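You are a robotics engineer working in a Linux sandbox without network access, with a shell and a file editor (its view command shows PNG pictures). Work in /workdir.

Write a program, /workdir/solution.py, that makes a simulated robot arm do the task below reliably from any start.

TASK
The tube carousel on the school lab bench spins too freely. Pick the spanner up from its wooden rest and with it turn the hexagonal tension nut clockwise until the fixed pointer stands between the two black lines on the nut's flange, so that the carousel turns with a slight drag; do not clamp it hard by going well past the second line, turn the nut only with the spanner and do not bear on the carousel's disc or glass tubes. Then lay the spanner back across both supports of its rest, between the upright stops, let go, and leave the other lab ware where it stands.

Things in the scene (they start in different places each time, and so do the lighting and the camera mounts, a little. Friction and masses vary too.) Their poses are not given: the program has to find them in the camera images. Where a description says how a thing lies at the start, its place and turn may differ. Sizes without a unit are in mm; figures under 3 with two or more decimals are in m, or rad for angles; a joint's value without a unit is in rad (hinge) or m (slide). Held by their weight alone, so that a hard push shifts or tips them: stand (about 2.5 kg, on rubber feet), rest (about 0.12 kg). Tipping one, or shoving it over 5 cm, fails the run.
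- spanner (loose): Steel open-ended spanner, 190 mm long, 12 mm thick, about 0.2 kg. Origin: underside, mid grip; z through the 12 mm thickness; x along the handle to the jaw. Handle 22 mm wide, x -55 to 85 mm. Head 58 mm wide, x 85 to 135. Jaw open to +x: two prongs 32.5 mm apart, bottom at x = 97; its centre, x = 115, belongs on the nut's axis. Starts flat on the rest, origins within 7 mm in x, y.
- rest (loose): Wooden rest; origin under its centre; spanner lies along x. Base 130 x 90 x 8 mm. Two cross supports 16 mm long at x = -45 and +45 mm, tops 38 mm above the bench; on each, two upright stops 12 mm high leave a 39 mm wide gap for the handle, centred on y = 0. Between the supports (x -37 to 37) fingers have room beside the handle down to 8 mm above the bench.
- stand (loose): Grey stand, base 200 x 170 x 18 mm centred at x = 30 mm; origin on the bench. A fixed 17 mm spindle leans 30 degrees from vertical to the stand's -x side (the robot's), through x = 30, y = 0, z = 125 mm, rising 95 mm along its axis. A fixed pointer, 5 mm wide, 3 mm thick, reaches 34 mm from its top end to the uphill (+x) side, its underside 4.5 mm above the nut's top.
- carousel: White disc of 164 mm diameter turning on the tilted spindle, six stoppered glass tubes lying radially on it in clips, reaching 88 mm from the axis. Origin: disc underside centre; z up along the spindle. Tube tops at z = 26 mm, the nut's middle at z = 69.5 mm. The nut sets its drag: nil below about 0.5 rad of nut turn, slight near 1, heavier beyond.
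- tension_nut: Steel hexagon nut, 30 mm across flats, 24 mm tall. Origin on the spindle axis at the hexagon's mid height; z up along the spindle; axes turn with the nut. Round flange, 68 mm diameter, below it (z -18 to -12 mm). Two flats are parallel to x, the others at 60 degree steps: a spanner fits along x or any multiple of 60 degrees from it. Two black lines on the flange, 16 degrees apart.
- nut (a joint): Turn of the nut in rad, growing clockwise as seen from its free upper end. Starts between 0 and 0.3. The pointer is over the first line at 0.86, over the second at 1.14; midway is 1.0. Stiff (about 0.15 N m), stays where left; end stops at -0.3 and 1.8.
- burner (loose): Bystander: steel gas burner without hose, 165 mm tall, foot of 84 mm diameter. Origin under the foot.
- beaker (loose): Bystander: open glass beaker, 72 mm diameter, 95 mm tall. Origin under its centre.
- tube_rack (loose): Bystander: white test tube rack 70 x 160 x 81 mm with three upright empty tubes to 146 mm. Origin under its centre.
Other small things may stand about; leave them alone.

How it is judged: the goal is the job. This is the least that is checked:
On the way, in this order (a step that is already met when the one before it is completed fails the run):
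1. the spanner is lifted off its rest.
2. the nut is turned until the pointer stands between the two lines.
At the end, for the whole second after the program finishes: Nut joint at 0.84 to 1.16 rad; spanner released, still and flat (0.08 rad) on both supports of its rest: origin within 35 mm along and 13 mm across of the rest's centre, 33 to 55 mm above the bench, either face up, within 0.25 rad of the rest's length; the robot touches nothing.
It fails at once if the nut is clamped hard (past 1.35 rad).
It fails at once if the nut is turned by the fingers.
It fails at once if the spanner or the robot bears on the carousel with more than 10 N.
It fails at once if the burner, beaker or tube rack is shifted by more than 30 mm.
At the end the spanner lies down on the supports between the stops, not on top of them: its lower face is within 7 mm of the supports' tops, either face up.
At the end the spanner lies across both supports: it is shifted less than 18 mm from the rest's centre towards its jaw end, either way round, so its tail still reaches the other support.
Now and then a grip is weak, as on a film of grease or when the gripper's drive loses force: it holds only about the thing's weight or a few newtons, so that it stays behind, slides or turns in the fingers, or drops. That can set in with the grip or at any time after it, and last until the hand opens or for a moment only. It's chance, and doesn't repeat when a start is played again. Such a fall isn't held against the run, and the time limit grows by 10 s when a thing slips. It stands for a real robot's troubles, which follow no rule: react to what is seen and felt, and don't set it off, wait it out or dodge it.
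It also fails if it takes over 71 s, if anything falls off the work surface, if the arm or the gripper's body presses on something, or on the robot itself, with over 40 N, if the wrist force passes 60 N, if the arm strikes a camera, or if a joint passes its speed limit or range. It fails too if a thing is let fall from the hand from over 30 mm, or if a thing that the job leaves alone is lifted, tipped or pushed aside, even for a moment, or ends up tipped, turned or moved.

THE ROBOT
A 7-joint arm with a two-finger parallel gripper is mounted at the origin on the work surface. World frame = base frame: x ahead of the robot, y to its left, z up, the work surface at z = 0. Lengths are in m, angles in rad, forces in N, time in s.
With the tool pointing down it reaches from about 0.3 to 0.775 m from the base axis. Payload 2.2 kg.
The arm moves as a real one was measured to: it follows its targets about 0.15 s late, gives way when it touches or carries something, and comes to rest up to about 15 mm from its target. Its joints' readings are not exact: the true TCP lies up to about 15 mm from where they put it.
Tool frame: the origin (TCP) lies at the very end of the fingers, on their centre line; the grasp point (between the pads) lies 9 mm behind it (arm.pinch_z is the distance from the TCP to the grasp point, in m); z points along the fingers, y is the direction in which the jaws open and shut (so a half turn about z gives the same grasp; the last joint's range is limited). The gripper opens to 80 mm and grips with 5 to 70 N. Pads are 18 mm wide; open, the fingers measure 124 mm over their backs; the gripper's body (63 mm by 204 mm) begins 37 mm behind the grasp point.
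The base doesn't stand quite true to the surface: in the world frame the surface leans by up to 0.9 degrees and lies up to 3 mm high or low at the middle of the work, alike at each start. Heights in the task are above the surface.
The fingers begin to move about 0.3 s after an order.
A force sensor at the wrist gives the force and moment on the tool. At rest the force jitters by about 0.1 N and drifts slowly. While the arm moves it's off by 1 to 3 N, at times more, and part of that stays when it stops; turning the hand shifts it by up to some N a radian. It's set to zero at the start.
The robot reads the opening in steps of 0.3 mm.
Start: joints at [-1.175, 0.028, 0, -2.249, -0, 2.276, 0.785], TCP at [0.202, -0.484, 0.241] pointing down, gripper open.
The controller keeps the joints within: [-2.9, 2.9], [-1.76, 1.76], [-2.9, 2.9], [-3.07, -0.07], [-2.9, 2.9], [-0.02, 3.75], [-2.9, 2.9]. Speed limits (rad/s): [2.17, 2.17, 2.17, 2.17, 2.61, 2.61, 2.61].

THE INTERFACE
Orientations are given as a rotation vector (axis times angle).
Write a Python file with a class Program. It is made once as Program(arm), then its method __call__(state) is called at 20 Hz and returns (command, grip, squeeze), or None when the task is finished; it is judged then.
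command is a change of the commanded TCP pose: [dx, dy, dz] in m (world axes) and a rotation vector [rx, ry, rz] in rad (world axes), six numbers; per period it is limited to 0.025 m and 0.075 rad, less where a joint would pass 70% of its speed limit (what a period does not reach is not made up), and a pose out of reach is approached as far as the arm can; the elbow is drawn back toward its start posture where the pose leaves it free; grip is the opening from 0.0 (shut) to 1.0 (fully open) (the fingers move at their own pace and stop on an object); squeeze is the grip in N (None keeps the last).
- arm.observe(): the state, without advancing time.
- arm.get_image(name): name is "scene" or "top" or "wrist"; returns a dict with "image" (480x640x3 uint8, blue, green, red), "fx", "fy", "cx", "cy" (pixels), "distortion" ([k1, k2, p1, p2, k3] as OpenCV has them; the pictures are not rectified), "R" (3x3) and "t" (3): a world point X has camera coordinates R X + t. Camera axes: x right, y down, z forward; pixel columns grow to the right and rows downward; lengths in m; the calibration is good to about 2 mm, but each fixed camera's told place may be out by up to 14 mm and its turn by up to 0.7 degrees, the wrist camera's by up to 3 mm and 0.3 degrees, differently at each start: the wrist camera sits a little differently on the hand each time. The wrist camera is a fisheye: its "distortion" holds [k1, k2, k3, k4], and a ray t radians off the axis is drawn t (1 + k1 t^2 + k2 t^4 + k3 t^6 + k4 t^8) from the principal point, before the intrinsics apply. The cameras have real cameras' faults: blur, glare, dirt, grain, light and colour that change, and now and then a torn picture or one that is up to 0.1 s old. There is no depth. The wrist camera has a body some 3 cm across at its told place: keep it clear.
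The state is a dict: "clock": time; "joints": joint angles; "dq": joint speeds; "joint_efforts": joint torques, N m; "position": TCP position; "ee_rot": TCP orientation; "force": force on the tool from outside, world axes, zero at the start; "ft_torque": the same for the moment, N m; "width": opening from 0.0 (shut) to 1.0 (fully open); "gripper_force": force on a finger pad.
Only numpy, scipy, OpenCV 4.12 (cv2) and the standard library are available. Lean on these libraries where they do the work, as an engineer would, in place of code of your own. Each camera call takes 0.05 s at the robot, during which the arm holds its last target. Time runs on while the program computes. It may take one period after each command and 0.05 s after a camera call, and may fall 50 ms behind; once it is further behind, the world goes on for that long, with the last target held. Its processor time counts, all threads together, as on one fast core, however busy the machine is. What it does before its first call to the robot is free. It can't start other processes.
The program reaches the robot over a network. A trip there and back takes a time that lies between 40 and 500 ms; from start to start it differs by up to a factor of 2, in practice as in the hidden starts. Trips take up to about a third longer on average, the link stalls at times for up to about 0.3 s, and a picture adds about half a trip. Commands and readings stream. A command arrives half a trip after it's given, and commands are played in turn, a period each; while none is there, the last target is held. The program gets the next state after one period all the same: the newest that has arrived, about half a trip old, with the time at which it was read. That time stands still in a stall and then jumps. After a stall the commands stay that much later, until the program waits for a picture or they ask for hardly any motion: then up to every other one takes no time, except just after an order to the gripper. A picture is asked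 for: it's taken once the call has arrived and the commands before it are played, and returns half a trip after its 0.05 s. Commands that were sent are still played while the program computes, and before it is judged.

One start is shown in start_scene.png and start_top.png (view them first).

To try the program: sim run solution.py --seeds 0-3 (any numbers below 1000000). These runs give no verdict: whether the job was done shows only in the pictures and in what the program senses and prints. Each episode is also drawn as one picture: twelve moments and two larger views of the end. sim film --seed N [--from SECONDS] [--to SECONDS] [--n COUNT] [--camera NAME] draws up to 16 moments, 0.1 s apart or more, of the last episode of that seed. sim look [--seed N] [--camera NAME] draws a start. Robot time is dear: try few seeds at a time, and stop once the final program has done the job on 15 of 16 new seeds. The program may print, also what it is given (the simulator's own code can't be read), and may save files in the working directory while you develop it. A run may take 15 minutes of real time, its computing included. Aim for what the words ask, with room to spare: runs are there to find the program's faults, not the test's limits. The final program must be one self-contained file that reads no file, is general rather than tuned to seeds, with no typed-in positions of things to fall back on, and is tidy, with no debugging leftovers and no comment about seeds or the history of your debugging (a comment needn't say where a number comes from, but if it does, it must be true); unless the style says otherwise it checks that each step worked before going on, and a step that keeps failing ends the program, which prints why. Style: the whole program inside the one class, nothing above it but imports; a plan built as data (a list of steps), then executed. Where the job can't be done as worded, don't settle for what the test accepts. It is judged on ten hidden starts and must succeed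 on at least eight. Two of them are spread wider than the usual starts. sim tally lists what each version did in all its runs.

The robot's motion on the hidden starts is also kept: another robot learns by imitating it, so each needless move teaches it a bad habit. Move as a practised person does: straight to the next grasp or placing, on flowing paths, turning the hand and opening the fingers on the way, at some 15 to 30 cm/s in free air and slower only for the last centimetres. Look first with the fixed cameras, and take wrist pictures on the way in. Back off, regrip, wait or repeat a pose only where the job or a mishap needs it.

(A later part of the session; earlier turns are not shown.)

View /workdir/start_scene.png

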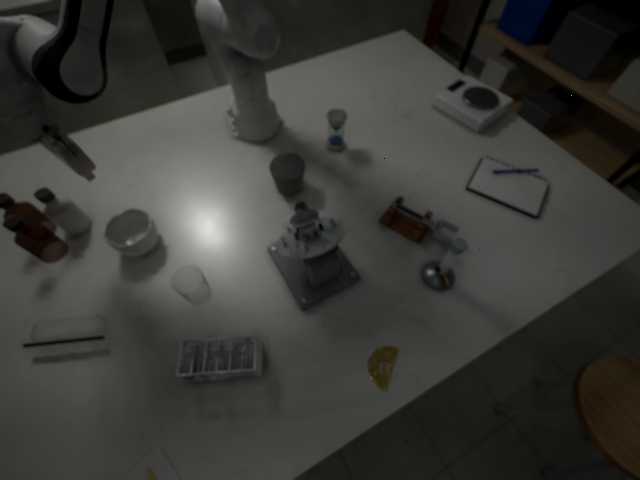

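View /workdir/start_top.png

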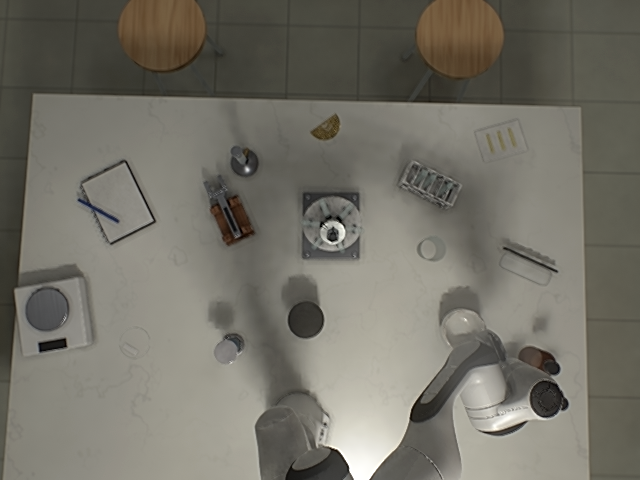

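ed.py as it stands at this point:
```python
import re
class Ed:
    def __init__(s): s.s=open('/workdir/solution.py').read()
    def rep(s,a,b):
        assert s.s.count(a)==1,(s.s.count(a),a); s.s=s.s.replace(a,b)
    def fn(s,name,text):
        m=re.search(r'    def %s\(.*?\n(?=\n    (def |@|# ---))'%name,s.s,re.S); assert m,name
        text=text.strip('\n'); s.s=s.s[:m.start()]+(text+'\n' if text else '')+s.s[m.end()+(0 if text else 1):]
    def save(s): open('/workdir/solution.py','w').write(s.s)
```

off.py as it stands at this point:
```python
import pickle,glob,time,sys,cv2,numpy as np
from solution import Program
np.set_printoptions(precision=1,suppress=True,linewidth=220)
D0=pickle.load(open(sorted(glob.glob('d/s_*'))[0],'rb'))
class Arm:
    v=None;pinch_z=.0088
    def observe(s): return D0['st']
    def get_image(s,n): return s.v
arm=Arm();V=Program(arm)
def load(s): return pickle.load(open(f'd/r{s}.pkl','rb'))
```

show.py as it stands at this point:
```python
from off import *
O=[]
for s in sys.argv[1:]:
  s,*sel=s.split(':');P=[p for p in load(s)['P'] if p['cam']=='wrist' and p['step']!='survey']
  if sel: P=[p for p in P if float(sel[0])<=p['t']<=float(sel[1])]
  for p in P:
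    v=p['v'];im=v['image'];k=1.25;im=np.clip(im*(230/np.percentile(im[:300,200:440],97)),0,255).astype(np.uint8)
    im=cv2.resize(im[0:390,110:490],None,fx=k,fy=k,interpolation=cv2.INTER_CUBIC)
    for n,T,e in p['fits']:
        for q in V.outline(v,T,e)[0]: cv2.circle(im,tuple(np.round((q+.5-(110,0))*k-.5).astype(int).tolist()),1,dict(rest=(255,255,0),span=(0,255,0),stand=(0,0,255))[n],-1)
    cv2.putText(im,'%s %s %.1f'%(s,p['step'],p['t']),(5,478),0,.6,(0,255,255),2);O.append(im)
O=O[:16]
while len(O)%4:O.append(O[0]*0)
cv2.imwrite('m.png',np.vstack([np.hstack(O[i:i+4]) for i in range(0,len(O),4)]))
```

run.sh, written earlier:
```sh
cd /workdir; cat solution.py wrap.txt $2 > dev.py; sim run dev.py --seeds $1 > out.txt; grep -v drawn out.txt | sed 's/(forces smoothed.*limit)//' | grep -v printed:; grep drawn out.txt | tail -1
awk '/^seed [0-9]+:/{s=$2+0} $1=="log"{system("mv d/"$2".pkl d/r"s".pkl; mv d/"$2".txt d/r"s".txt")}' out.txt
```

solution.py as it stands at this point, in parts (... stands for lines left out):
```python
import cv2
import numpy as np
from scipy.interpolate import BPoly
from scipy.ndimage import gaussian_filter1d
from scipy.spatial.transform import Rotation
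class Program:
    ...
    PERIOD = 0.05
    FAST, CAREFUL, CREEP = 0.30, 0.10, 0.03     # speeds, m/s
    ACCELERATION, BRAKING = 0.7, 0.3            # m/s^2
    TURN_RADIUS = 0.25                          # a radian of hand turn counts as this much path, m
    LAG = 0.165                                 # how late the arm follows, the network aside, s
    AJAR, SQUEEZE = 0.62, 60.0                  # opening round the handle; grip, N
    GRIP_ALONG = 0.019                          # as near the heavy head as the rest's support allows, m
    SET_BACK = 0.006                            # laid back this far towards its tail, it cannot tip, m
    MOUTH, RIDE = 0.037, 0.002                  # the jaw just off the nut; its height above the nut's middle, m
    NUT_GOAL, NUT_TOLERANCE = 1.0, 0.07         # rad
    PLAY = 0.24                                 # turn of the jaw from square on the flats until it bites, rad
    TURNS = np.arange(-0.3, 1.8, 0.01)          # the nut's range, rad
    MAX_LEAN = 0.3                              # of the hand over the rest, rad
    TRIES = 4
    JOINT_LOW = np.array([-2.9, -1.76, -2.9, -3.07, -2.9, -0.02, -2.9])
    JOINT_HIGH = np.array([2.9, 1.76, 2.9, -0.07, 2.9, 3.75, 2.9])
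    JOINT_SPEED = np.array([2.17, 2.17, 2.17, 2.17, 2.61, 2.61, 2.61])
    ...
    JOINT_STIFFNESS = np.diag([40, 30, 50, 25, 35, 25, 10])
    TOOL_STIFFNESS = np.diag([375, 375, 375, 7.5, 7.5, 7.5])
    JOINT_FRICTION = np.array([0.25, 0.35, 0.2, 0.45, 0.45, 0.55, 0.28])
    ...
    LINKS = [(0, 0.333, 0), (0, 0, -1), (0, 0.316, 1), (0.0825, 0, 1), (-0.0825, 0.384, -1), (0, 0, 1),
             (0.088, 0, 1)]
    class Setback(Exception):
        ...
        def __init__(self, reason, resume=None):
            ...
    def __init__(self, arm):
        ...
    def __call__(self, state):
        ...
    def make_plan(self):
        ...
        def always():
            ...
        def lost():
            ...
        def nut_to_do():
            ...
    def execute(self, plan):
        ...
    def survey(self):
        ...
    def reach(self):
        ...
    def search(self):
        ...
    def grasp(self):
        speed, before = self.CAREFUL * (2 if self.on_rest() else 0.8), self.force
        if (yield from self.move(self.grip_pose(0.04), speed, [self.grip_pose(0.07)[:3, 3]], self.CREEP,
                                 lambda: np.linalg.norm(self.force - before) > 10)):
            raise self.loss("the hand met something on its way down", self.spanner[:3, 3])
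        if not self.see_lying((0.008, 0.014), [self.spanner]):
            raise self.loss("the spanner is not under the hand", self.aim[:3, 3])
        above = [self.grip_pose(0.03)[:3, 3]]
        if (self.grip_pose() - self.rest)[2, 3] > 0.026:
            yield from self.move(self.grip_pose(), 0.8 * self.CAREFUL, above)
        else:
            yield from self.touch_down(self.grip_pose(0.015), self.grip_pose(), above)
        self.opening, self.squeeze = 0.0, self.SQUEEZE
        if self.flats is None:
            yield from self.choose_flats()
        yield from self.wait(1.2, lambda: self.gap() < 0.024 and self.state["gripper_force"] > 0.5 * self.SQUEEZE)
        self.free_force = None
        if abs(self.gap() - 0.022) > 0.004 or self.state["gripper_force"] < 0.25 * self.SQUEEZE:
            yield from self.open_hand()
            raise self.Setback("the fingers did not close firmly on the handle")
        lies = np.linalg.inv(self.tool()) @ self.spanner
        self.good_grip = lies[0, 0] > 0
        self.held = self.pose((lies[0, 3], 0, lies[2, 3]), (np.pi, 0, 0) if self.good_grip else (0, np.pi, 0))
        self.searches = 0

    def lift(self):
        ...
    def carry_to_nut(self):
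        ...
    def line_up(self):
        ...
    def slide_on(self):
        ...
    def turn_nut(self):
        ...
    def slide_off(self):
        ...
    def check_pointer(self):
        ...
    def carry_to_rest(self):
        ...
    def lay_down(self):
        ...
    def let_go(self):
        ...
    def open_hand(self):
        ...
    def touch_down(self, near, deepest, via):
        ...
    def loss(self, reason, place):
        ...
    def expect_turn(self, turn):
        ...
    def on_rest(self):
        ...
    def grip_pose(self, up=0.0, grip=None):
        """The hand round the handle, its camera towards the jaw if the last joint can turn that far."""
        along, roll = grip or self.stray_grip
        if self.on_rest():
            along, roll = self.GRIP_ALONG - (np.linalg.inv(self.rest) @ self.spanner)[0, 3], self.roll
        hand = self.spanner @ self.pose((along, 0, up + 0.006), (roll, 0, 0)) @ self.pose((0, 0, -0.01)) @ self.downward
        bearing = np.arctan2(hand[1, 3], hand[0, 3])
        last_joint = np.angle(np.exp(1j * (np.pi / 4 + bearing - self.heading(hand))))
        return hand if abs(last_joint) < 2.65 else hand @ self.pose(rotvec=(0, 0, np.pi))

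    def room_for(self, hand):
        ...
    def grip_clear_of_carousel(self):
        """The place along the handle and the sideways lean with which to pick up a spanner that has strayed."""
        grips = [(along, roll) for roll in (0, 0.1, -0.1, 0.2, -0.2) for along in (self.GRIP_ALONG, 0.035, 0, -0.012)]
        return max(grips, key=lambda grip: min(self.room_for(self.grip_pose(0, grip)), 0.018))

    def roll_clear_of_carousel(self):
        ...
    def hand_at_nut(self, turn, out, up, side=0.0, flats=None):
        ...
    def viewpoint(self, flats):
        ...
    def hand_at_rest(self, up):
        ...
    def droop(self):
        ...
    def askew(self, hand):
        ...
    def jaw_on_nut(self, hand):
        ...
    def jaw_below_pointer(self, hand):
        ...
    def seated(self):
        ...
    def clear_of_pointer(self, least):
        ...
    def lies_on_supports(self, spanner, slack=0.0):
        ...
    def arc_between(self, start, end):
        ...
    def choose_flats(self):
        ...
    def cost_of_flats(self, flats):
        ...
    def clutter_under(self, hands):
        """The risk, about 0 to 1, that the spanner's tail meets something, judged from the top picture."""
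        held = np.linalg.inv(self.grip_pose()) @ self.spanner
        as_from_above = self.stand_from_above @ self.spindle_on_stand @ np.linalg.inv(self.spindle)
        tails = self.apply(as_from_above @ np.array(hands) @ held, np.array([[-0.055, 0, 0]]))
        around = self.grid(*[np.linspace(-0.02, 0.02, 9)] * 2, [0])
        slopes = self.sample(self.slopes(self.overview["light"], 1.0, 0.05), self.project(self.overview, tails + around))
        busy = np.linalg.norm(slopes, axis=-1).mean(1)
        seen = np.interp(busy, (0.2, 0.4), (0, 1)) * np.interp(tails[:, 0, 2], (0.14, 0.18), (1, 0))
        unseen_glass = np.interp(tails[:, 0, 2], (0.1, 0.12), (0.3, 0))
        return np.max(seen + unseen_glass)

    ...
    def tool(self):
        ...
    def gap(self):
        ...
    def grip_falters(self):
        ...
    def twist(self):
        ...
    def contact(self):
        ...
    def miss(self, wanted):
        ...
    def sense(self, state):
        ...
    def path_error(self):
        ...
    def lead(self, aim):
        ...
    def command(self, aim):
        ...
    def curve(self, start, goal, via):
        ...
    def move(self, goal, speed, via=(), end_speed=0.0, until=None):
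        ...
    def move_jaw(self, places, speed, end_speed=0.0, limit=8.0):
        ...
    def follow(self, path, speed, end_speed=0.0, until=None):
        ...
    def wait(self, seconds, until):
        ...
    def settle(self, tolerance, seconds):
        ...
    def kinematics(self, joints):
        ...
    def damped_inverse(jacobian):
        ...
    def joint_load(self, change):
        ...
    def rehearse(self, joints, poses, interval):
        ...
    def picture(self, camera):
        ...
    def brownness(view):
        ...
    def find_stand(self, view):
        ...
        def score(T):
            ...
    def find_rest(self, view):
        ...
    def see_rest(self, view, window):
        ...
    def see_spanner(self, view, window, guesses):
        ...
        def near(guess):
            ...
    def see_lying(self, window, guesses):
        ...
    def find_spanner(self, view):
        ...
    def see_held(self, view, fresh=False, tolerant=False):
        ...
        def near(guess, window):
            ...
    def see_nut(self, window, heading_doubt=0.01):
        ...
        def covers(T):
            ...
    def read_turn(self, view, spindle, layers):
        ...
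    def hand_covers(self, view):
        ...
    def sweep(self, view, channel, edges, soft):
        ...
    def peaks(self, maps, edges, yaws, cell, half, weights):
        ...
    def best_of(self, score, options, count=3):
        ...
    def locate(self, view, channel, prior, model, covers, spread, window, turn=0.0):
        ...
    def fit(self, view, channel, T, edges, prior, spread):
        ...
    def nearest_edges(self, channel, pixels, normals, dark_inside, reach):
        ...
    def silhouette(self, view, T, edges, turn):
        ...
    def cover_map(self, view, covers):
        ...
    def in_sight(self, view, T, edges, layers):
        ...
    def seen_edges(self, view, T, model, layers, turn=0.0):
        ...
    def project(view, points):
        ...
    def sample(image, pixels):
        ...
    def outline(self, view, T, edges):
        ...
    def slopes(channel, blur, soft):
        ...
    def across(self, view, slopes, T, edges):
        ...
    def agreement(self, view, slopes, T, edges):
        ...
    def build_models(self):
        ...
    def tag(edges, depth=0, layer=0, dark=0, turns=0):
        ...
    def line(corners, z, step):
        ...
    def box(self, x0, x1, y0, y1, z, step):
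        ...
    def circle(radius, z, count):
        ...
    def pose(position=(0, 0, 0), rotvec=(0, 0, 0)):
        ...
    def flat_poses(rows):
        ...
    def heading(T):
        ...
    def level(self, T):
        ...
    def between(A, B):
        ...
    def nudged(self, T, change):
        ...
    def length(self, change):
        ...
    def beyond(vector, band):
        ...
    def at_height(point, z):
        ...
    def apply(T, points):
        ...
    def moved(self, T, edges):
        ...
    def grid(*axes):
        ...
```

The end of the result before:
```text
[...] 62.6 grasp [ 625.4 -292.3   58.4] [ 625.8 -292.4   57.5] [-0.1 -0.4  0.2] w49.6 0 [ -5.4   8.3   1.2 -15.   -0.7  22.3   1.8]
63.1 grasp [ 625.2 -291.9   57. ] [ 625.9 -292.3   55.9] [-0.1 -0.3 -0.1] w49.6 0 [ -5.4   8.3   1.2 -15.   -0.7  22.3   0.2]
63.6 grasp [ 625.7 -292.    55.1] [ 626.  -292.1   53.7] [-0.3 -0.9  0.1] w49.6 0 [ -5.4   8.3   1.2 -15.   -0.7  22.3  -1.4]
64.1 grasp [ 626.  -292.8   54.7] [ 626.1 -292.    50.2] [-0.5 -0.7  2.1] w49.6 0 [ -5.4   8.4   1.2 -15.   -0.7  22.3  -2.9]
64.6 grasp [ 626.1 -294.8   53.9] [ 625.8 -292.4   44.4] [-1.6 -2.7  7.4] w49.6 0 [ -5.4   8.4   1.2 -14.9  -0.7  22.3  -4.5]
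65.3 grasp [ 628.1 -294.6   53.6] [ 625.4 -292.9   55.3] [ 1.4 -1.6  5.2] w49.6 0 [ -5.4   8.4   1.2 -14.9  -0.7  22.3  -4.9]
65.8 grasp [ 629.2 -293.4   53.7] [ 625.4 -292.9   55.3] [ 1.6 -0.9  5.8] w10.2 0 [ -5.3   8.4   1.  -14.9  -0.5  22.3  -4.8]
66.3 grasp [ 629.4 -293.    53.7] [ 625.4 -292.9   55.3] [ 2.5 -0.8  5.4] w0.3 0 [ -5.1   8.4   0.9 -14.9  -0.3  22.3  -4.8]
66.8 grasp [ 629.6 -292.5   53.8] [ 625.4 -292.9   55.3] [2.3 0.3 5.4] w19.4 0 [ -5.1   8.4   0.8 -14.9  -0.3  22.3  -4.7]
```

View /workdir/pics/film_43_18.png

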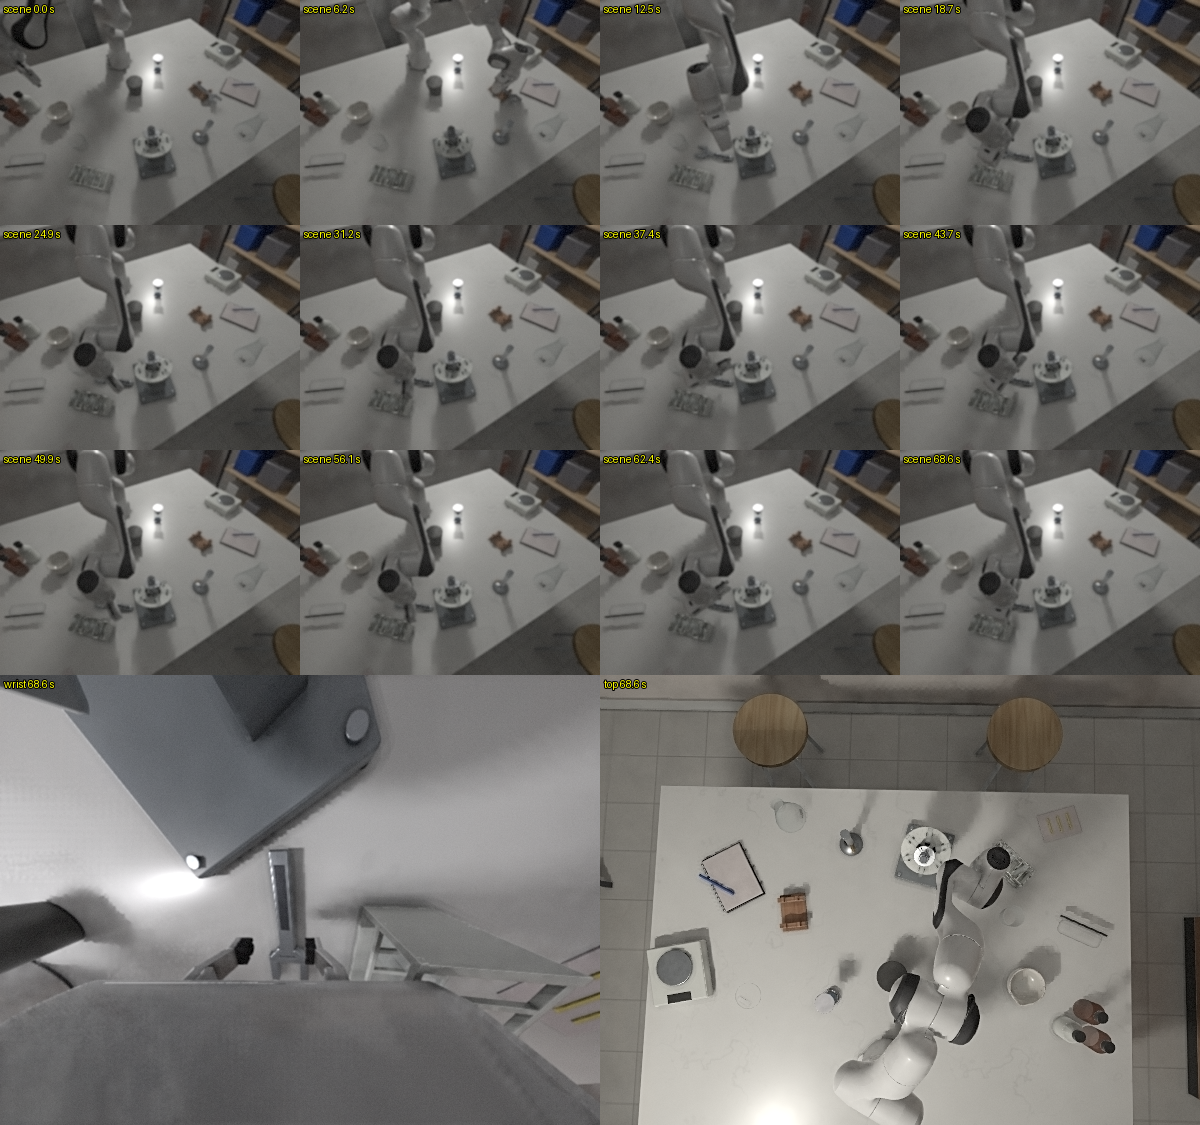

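```bash
cd /workdir && cat > a.py <<'EOF'
from ed import Ed
e=Ed()
e.rep('''        return hand if abs(last_joint) < 2.65 else hand @ self.pose(rotvec=(0, 0, np.pi))''',
'''        limit = 2.65 + 0.12 * self.aim[:3, 0] @ hand[:3, 0]     # a close call goes to the way it faces already
        return hand if abs(last_joint) < limit else hand @ self.pose(rotvec=(0, 0, np.pi))''')
e.rep('''        grips = [(along, roll) for roll in (0, 0.1, -0.1, 0.2, -0.2) for along in (self.GRIP_ALONG, 0.035, 0, -0.012)]
''','''        places = np.roll((self.GRIP_ALONG, -0.015, 0.04, 0), 1 - self.searches)     # another first at each try
        grips = [(along, roll) for roll in (0, 0.1, -0.1, 0.2, -0.2) for along in places]
''')
e.rep('''            yield from self.touch_down(self.grip_pose(0.015), self.grip_pose(), above)
''','''            yield from self.touch_down(self.grip_pose(0.015), self.grip_pose(), above)
            if (self.aim - self.grip_pose())[2, 3] > 0.02:
                raise self.loss("the hand cannot get down to the spanner", self.spanner[:3, 3])
''')
e.rep('''        slopes = self.sample(self.slopes(self.overview["light"], 1.0, 0.05), self.project(self.overview, tails + around))
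        busy = np.linalg.norm(slopes, axis=-1).mean(1)
''','''        slopes = self.slopes(self.overview["light"], 1.0, 0.05)
        busy = np.linalg.norm(self.sample(slopes, self.project(self.overview, tails + around)), axis=-1).mean(1)
''')
e.save()
EOF
python3 a.py; awk 'length>120{print FILENAME": "FNR}' solution.py; bash run.sh 60-65
```

```text
seed 60: ran (26.37 s, 0.51 s of it while the program computed)
  peaks : {'wrist_N': 19.21, 'joint_speed': 0.61}
    Step 'carry to nut': the grip faltered; going on from 'carry to nut'.
    Done: the nut stands at 1.00 rad and the spanner is back on its rest.
    log 9903139 flats 2 roll -0.00 final [-6.9 -1.3  0.2] [ 0.  -0.1  0.4]
seed 61: ran (25.96 s, 0.35 s of it while the program computed)
  peaks : {'wrist_N': 6.35, 'joint_speed': 0.58}
    Done: the nut stands at 1.02 rad and the spanner is back on its rest.
    log 7083704 flats 3 roll -0.00 final [-9.7  1.1 -0.3] [ 0.1 -0.3 -1.4]
seed 62: ran (24.64 s, 0.43 s of it while the program computed)
  peaks : {'wrist_N': 6.99, 'joint_speed': 0.47}
    Done: the nut stands at 0.97 rad and the spanner is back on its rest.
    log 7737303 flats 2 roll -0.00 final [-6.2 -1.1 -0.6] [-0.1 -0.1  0.2]
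seed 63: ran (25.53 s, 0.45 s of it while the program computed)
  peaks : {'wrist_N': 10.0, 'joint_speed': 0.58}
    Done: the nut stands at 0.99 rad and the spanner is back on its rest.
    log 7729635 flats 2 roll -0.00 final [-4.7  1.5  2.4] [ 0.3 -0.7 -1.3]
seed 64: ran (27.41 s, 0.5 s of it while the program computed)
  peaks : {'wrist_N': 12.03, 'joint_speed': 0.57}
    Done: the nut stands at 1.07 rad and the spanner is back on its rest.
    log 35077113 flats 2 roll -0.15 final [-4.1 -0.7  1.2] [ 0.1 -0.4  0.1]
seed 65: ran (26.55 s, 0.57 s of it while the program computed)
  peaks : {'wrist_N': 6.59, 'joint_speed': 0.56}
    Done: the nut stands at 1.00 rad and the spanner is back on its rest.
    log 31819316 flats 3 roll -0.00 final [-4.1  2.6  0.7] [-0.1  0.2  0.3]
6 run
seed 65 drawn, picture: /workdir/pics/film_49_65.png
```

```bash
cd /workdir && cat d/r60.txt; grep -E "NUT" d/r64.txt; cat > pk.py <<'EOF'
from off import *
for s in sys.argv[1:]:
    L=load(s)['L'];d={}
    for l in L:
        f=np.linalg.norm(l['st']['force'])
        if f>d.get(l['step'],(0,))[0]: d[l['step']]=(f,l['st']['clock'])
    print(s,'; '.join('%s %.0f@%.1f'%(k,*v) for k,v in d.items() if v[0]>5.5))
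EOF
python3 pk.py 60 61 62 63 64 65; python3 show.py 60:7:22 64:7:22
```

View /workdir/m.png

```text
 0.00 == survey
 0.61 == reach
 4.05    rest [-11.6   2.6   2.6] [-0.1  0.  -2.1] q0.76
 4.05    span [ 0.4 -0.9 -0.2] [-0.1  0.  -0.9] q0.65
 4.05    span [ -0.1  13.  -10.5] [-0.3  0.1 -2.9] q0.35
 4.05 == grasp
 5.00    rest [-0.9  1.1  2. ] [-0.  -0.1  1.7] q0.64
 5.00    span [ 0.5  1.8 -0.2] [-0.1 -0.3 -0.3] q0.64
 5.71    flats 0 19.97 clutter 1.18
 5.75    flats 1 12.26 clutter 0.45
 5.81    flats 2 4.30 clutter 0.00
 5.85    flats 3 8.96 clutter 0.00
 6.46 == lift
 6.98    span [ 0.4 -1.  -0.4] [ 0.4 -1.3  0.8] q0.54
 6.98    span [-0.4 -0.3  2.5] [-0.4  0.7  0.2] q0.50
 6.98    span [ 3.2 -0.1  0.9] [-0.   0.1  0.2] q0.49
 6.98    span [-5.2 -0.3  2.4] [-0.4  0.7  0.2] q0.48
 6.98 == carry to nut
 8.37    span [-0.2 -1.3 -5. ] [-0.1  0.4 -0.1] q0.37
 8.37    span [-0.5 -0.9  6. ] [-0.  -0.2 -0.6] q0.70
 8.37    span [-0.4 -0.7  2.5] [ 0.   0.9 -0.7] q0.66
 8.37    span [-6.1 -1.4  4.8] [ 0.1 -1.1 -0.3] q0.65
 8.37 !! the grip faltered
 8.37 == carry to nut
11.16    NUT [0.6 5.3 6. ] [ 0.  -0.4 -1.1] q0.68 turn 0.297 injaw [ 21.9  20.1 -46. ] 0.109
11.16 == line up
12.31 == slide on
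14.32    span [ 1.1  0.6 -1.1] [-0.1  0.1 -0.2] q0.68
14.32    NUT [ 1.8 -0.9  1.3] [ 0.1 -0.1  0.2] q0.54 turn 0.284 injaw [-2.  -0.7 -0.2] 0.320
14.32 == turn
16.46    NUT [ 0.3 -2.5 -0.7] [ 0.1 -0.7  0.3] q0.55 turn 0.985 injaw [-2.1 -0.5 -2.8] 1.229
16.46 == slide off
18.01 == check pointer
18.19    span [-1.  -0.2  0.4] [-0.  -0.5  0. ] q0.68
18.19    NUT [0.1 1.1 0.7] [-0.2  0.9  0.1] q0.50 turn 0.999 injaw [ 20.9  19.1 -51.8] 0.996
18.19 == carry to rest
21.20    span [ 0.3  0.5 -2.1] [ 0.1 -0.4 -0.2] q0.66
21.20 == lay down
23.14 == let go
24.97    rest [ 0.8  0.  -0.7] [-0.  -0.  -0.4] q0.63
24.97    span [-6.1 -1.2  0.2] [-0.  -0.1 -0.1] q0.66
24.97    span [ -9.4 -17.  -12.8] [-0.1 -1.1  0.3] q0.41
10.12    NUT [ 2.7  3.  -0.1] [ 0.  -0.3 -0.4] q0.68 turn 0.277 injaw [ 19.4  15.1 -59.2] 0.117
14.07    NUT [4.6 1.2 1.1] [-0.2 -0.5  0.2] q0.64 turn 0.273 injaw [-1.3 -0.9  0.4] 0.298
16.34    NUT [ 0.2  0.1 -0.2] [ 0.3 -0.  -0. ] q0.61 turn 1.026 injaw [-1.1 -0.5 -2. ] 1.226
18.07    NUT [-0.3  0.3  0.2] [ 0.1  0.4 -0. ] q0.65 turn 1.065 injaw [ 19.5  19.2 -51.4] 0.985
60 carry to nut 6@8.1; let go 21@23.4
61 lift 7@6.8; slide off 7@16.7; let go 6@23.2
62 slide on 6@12.4; turn 6@15.5; slide off 7@17.4
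63 carry to nut 6@7.6; slide off 8@17.5; let go 11@22.6
64 let go 12@24.2
65 slide off 7@17.1
```

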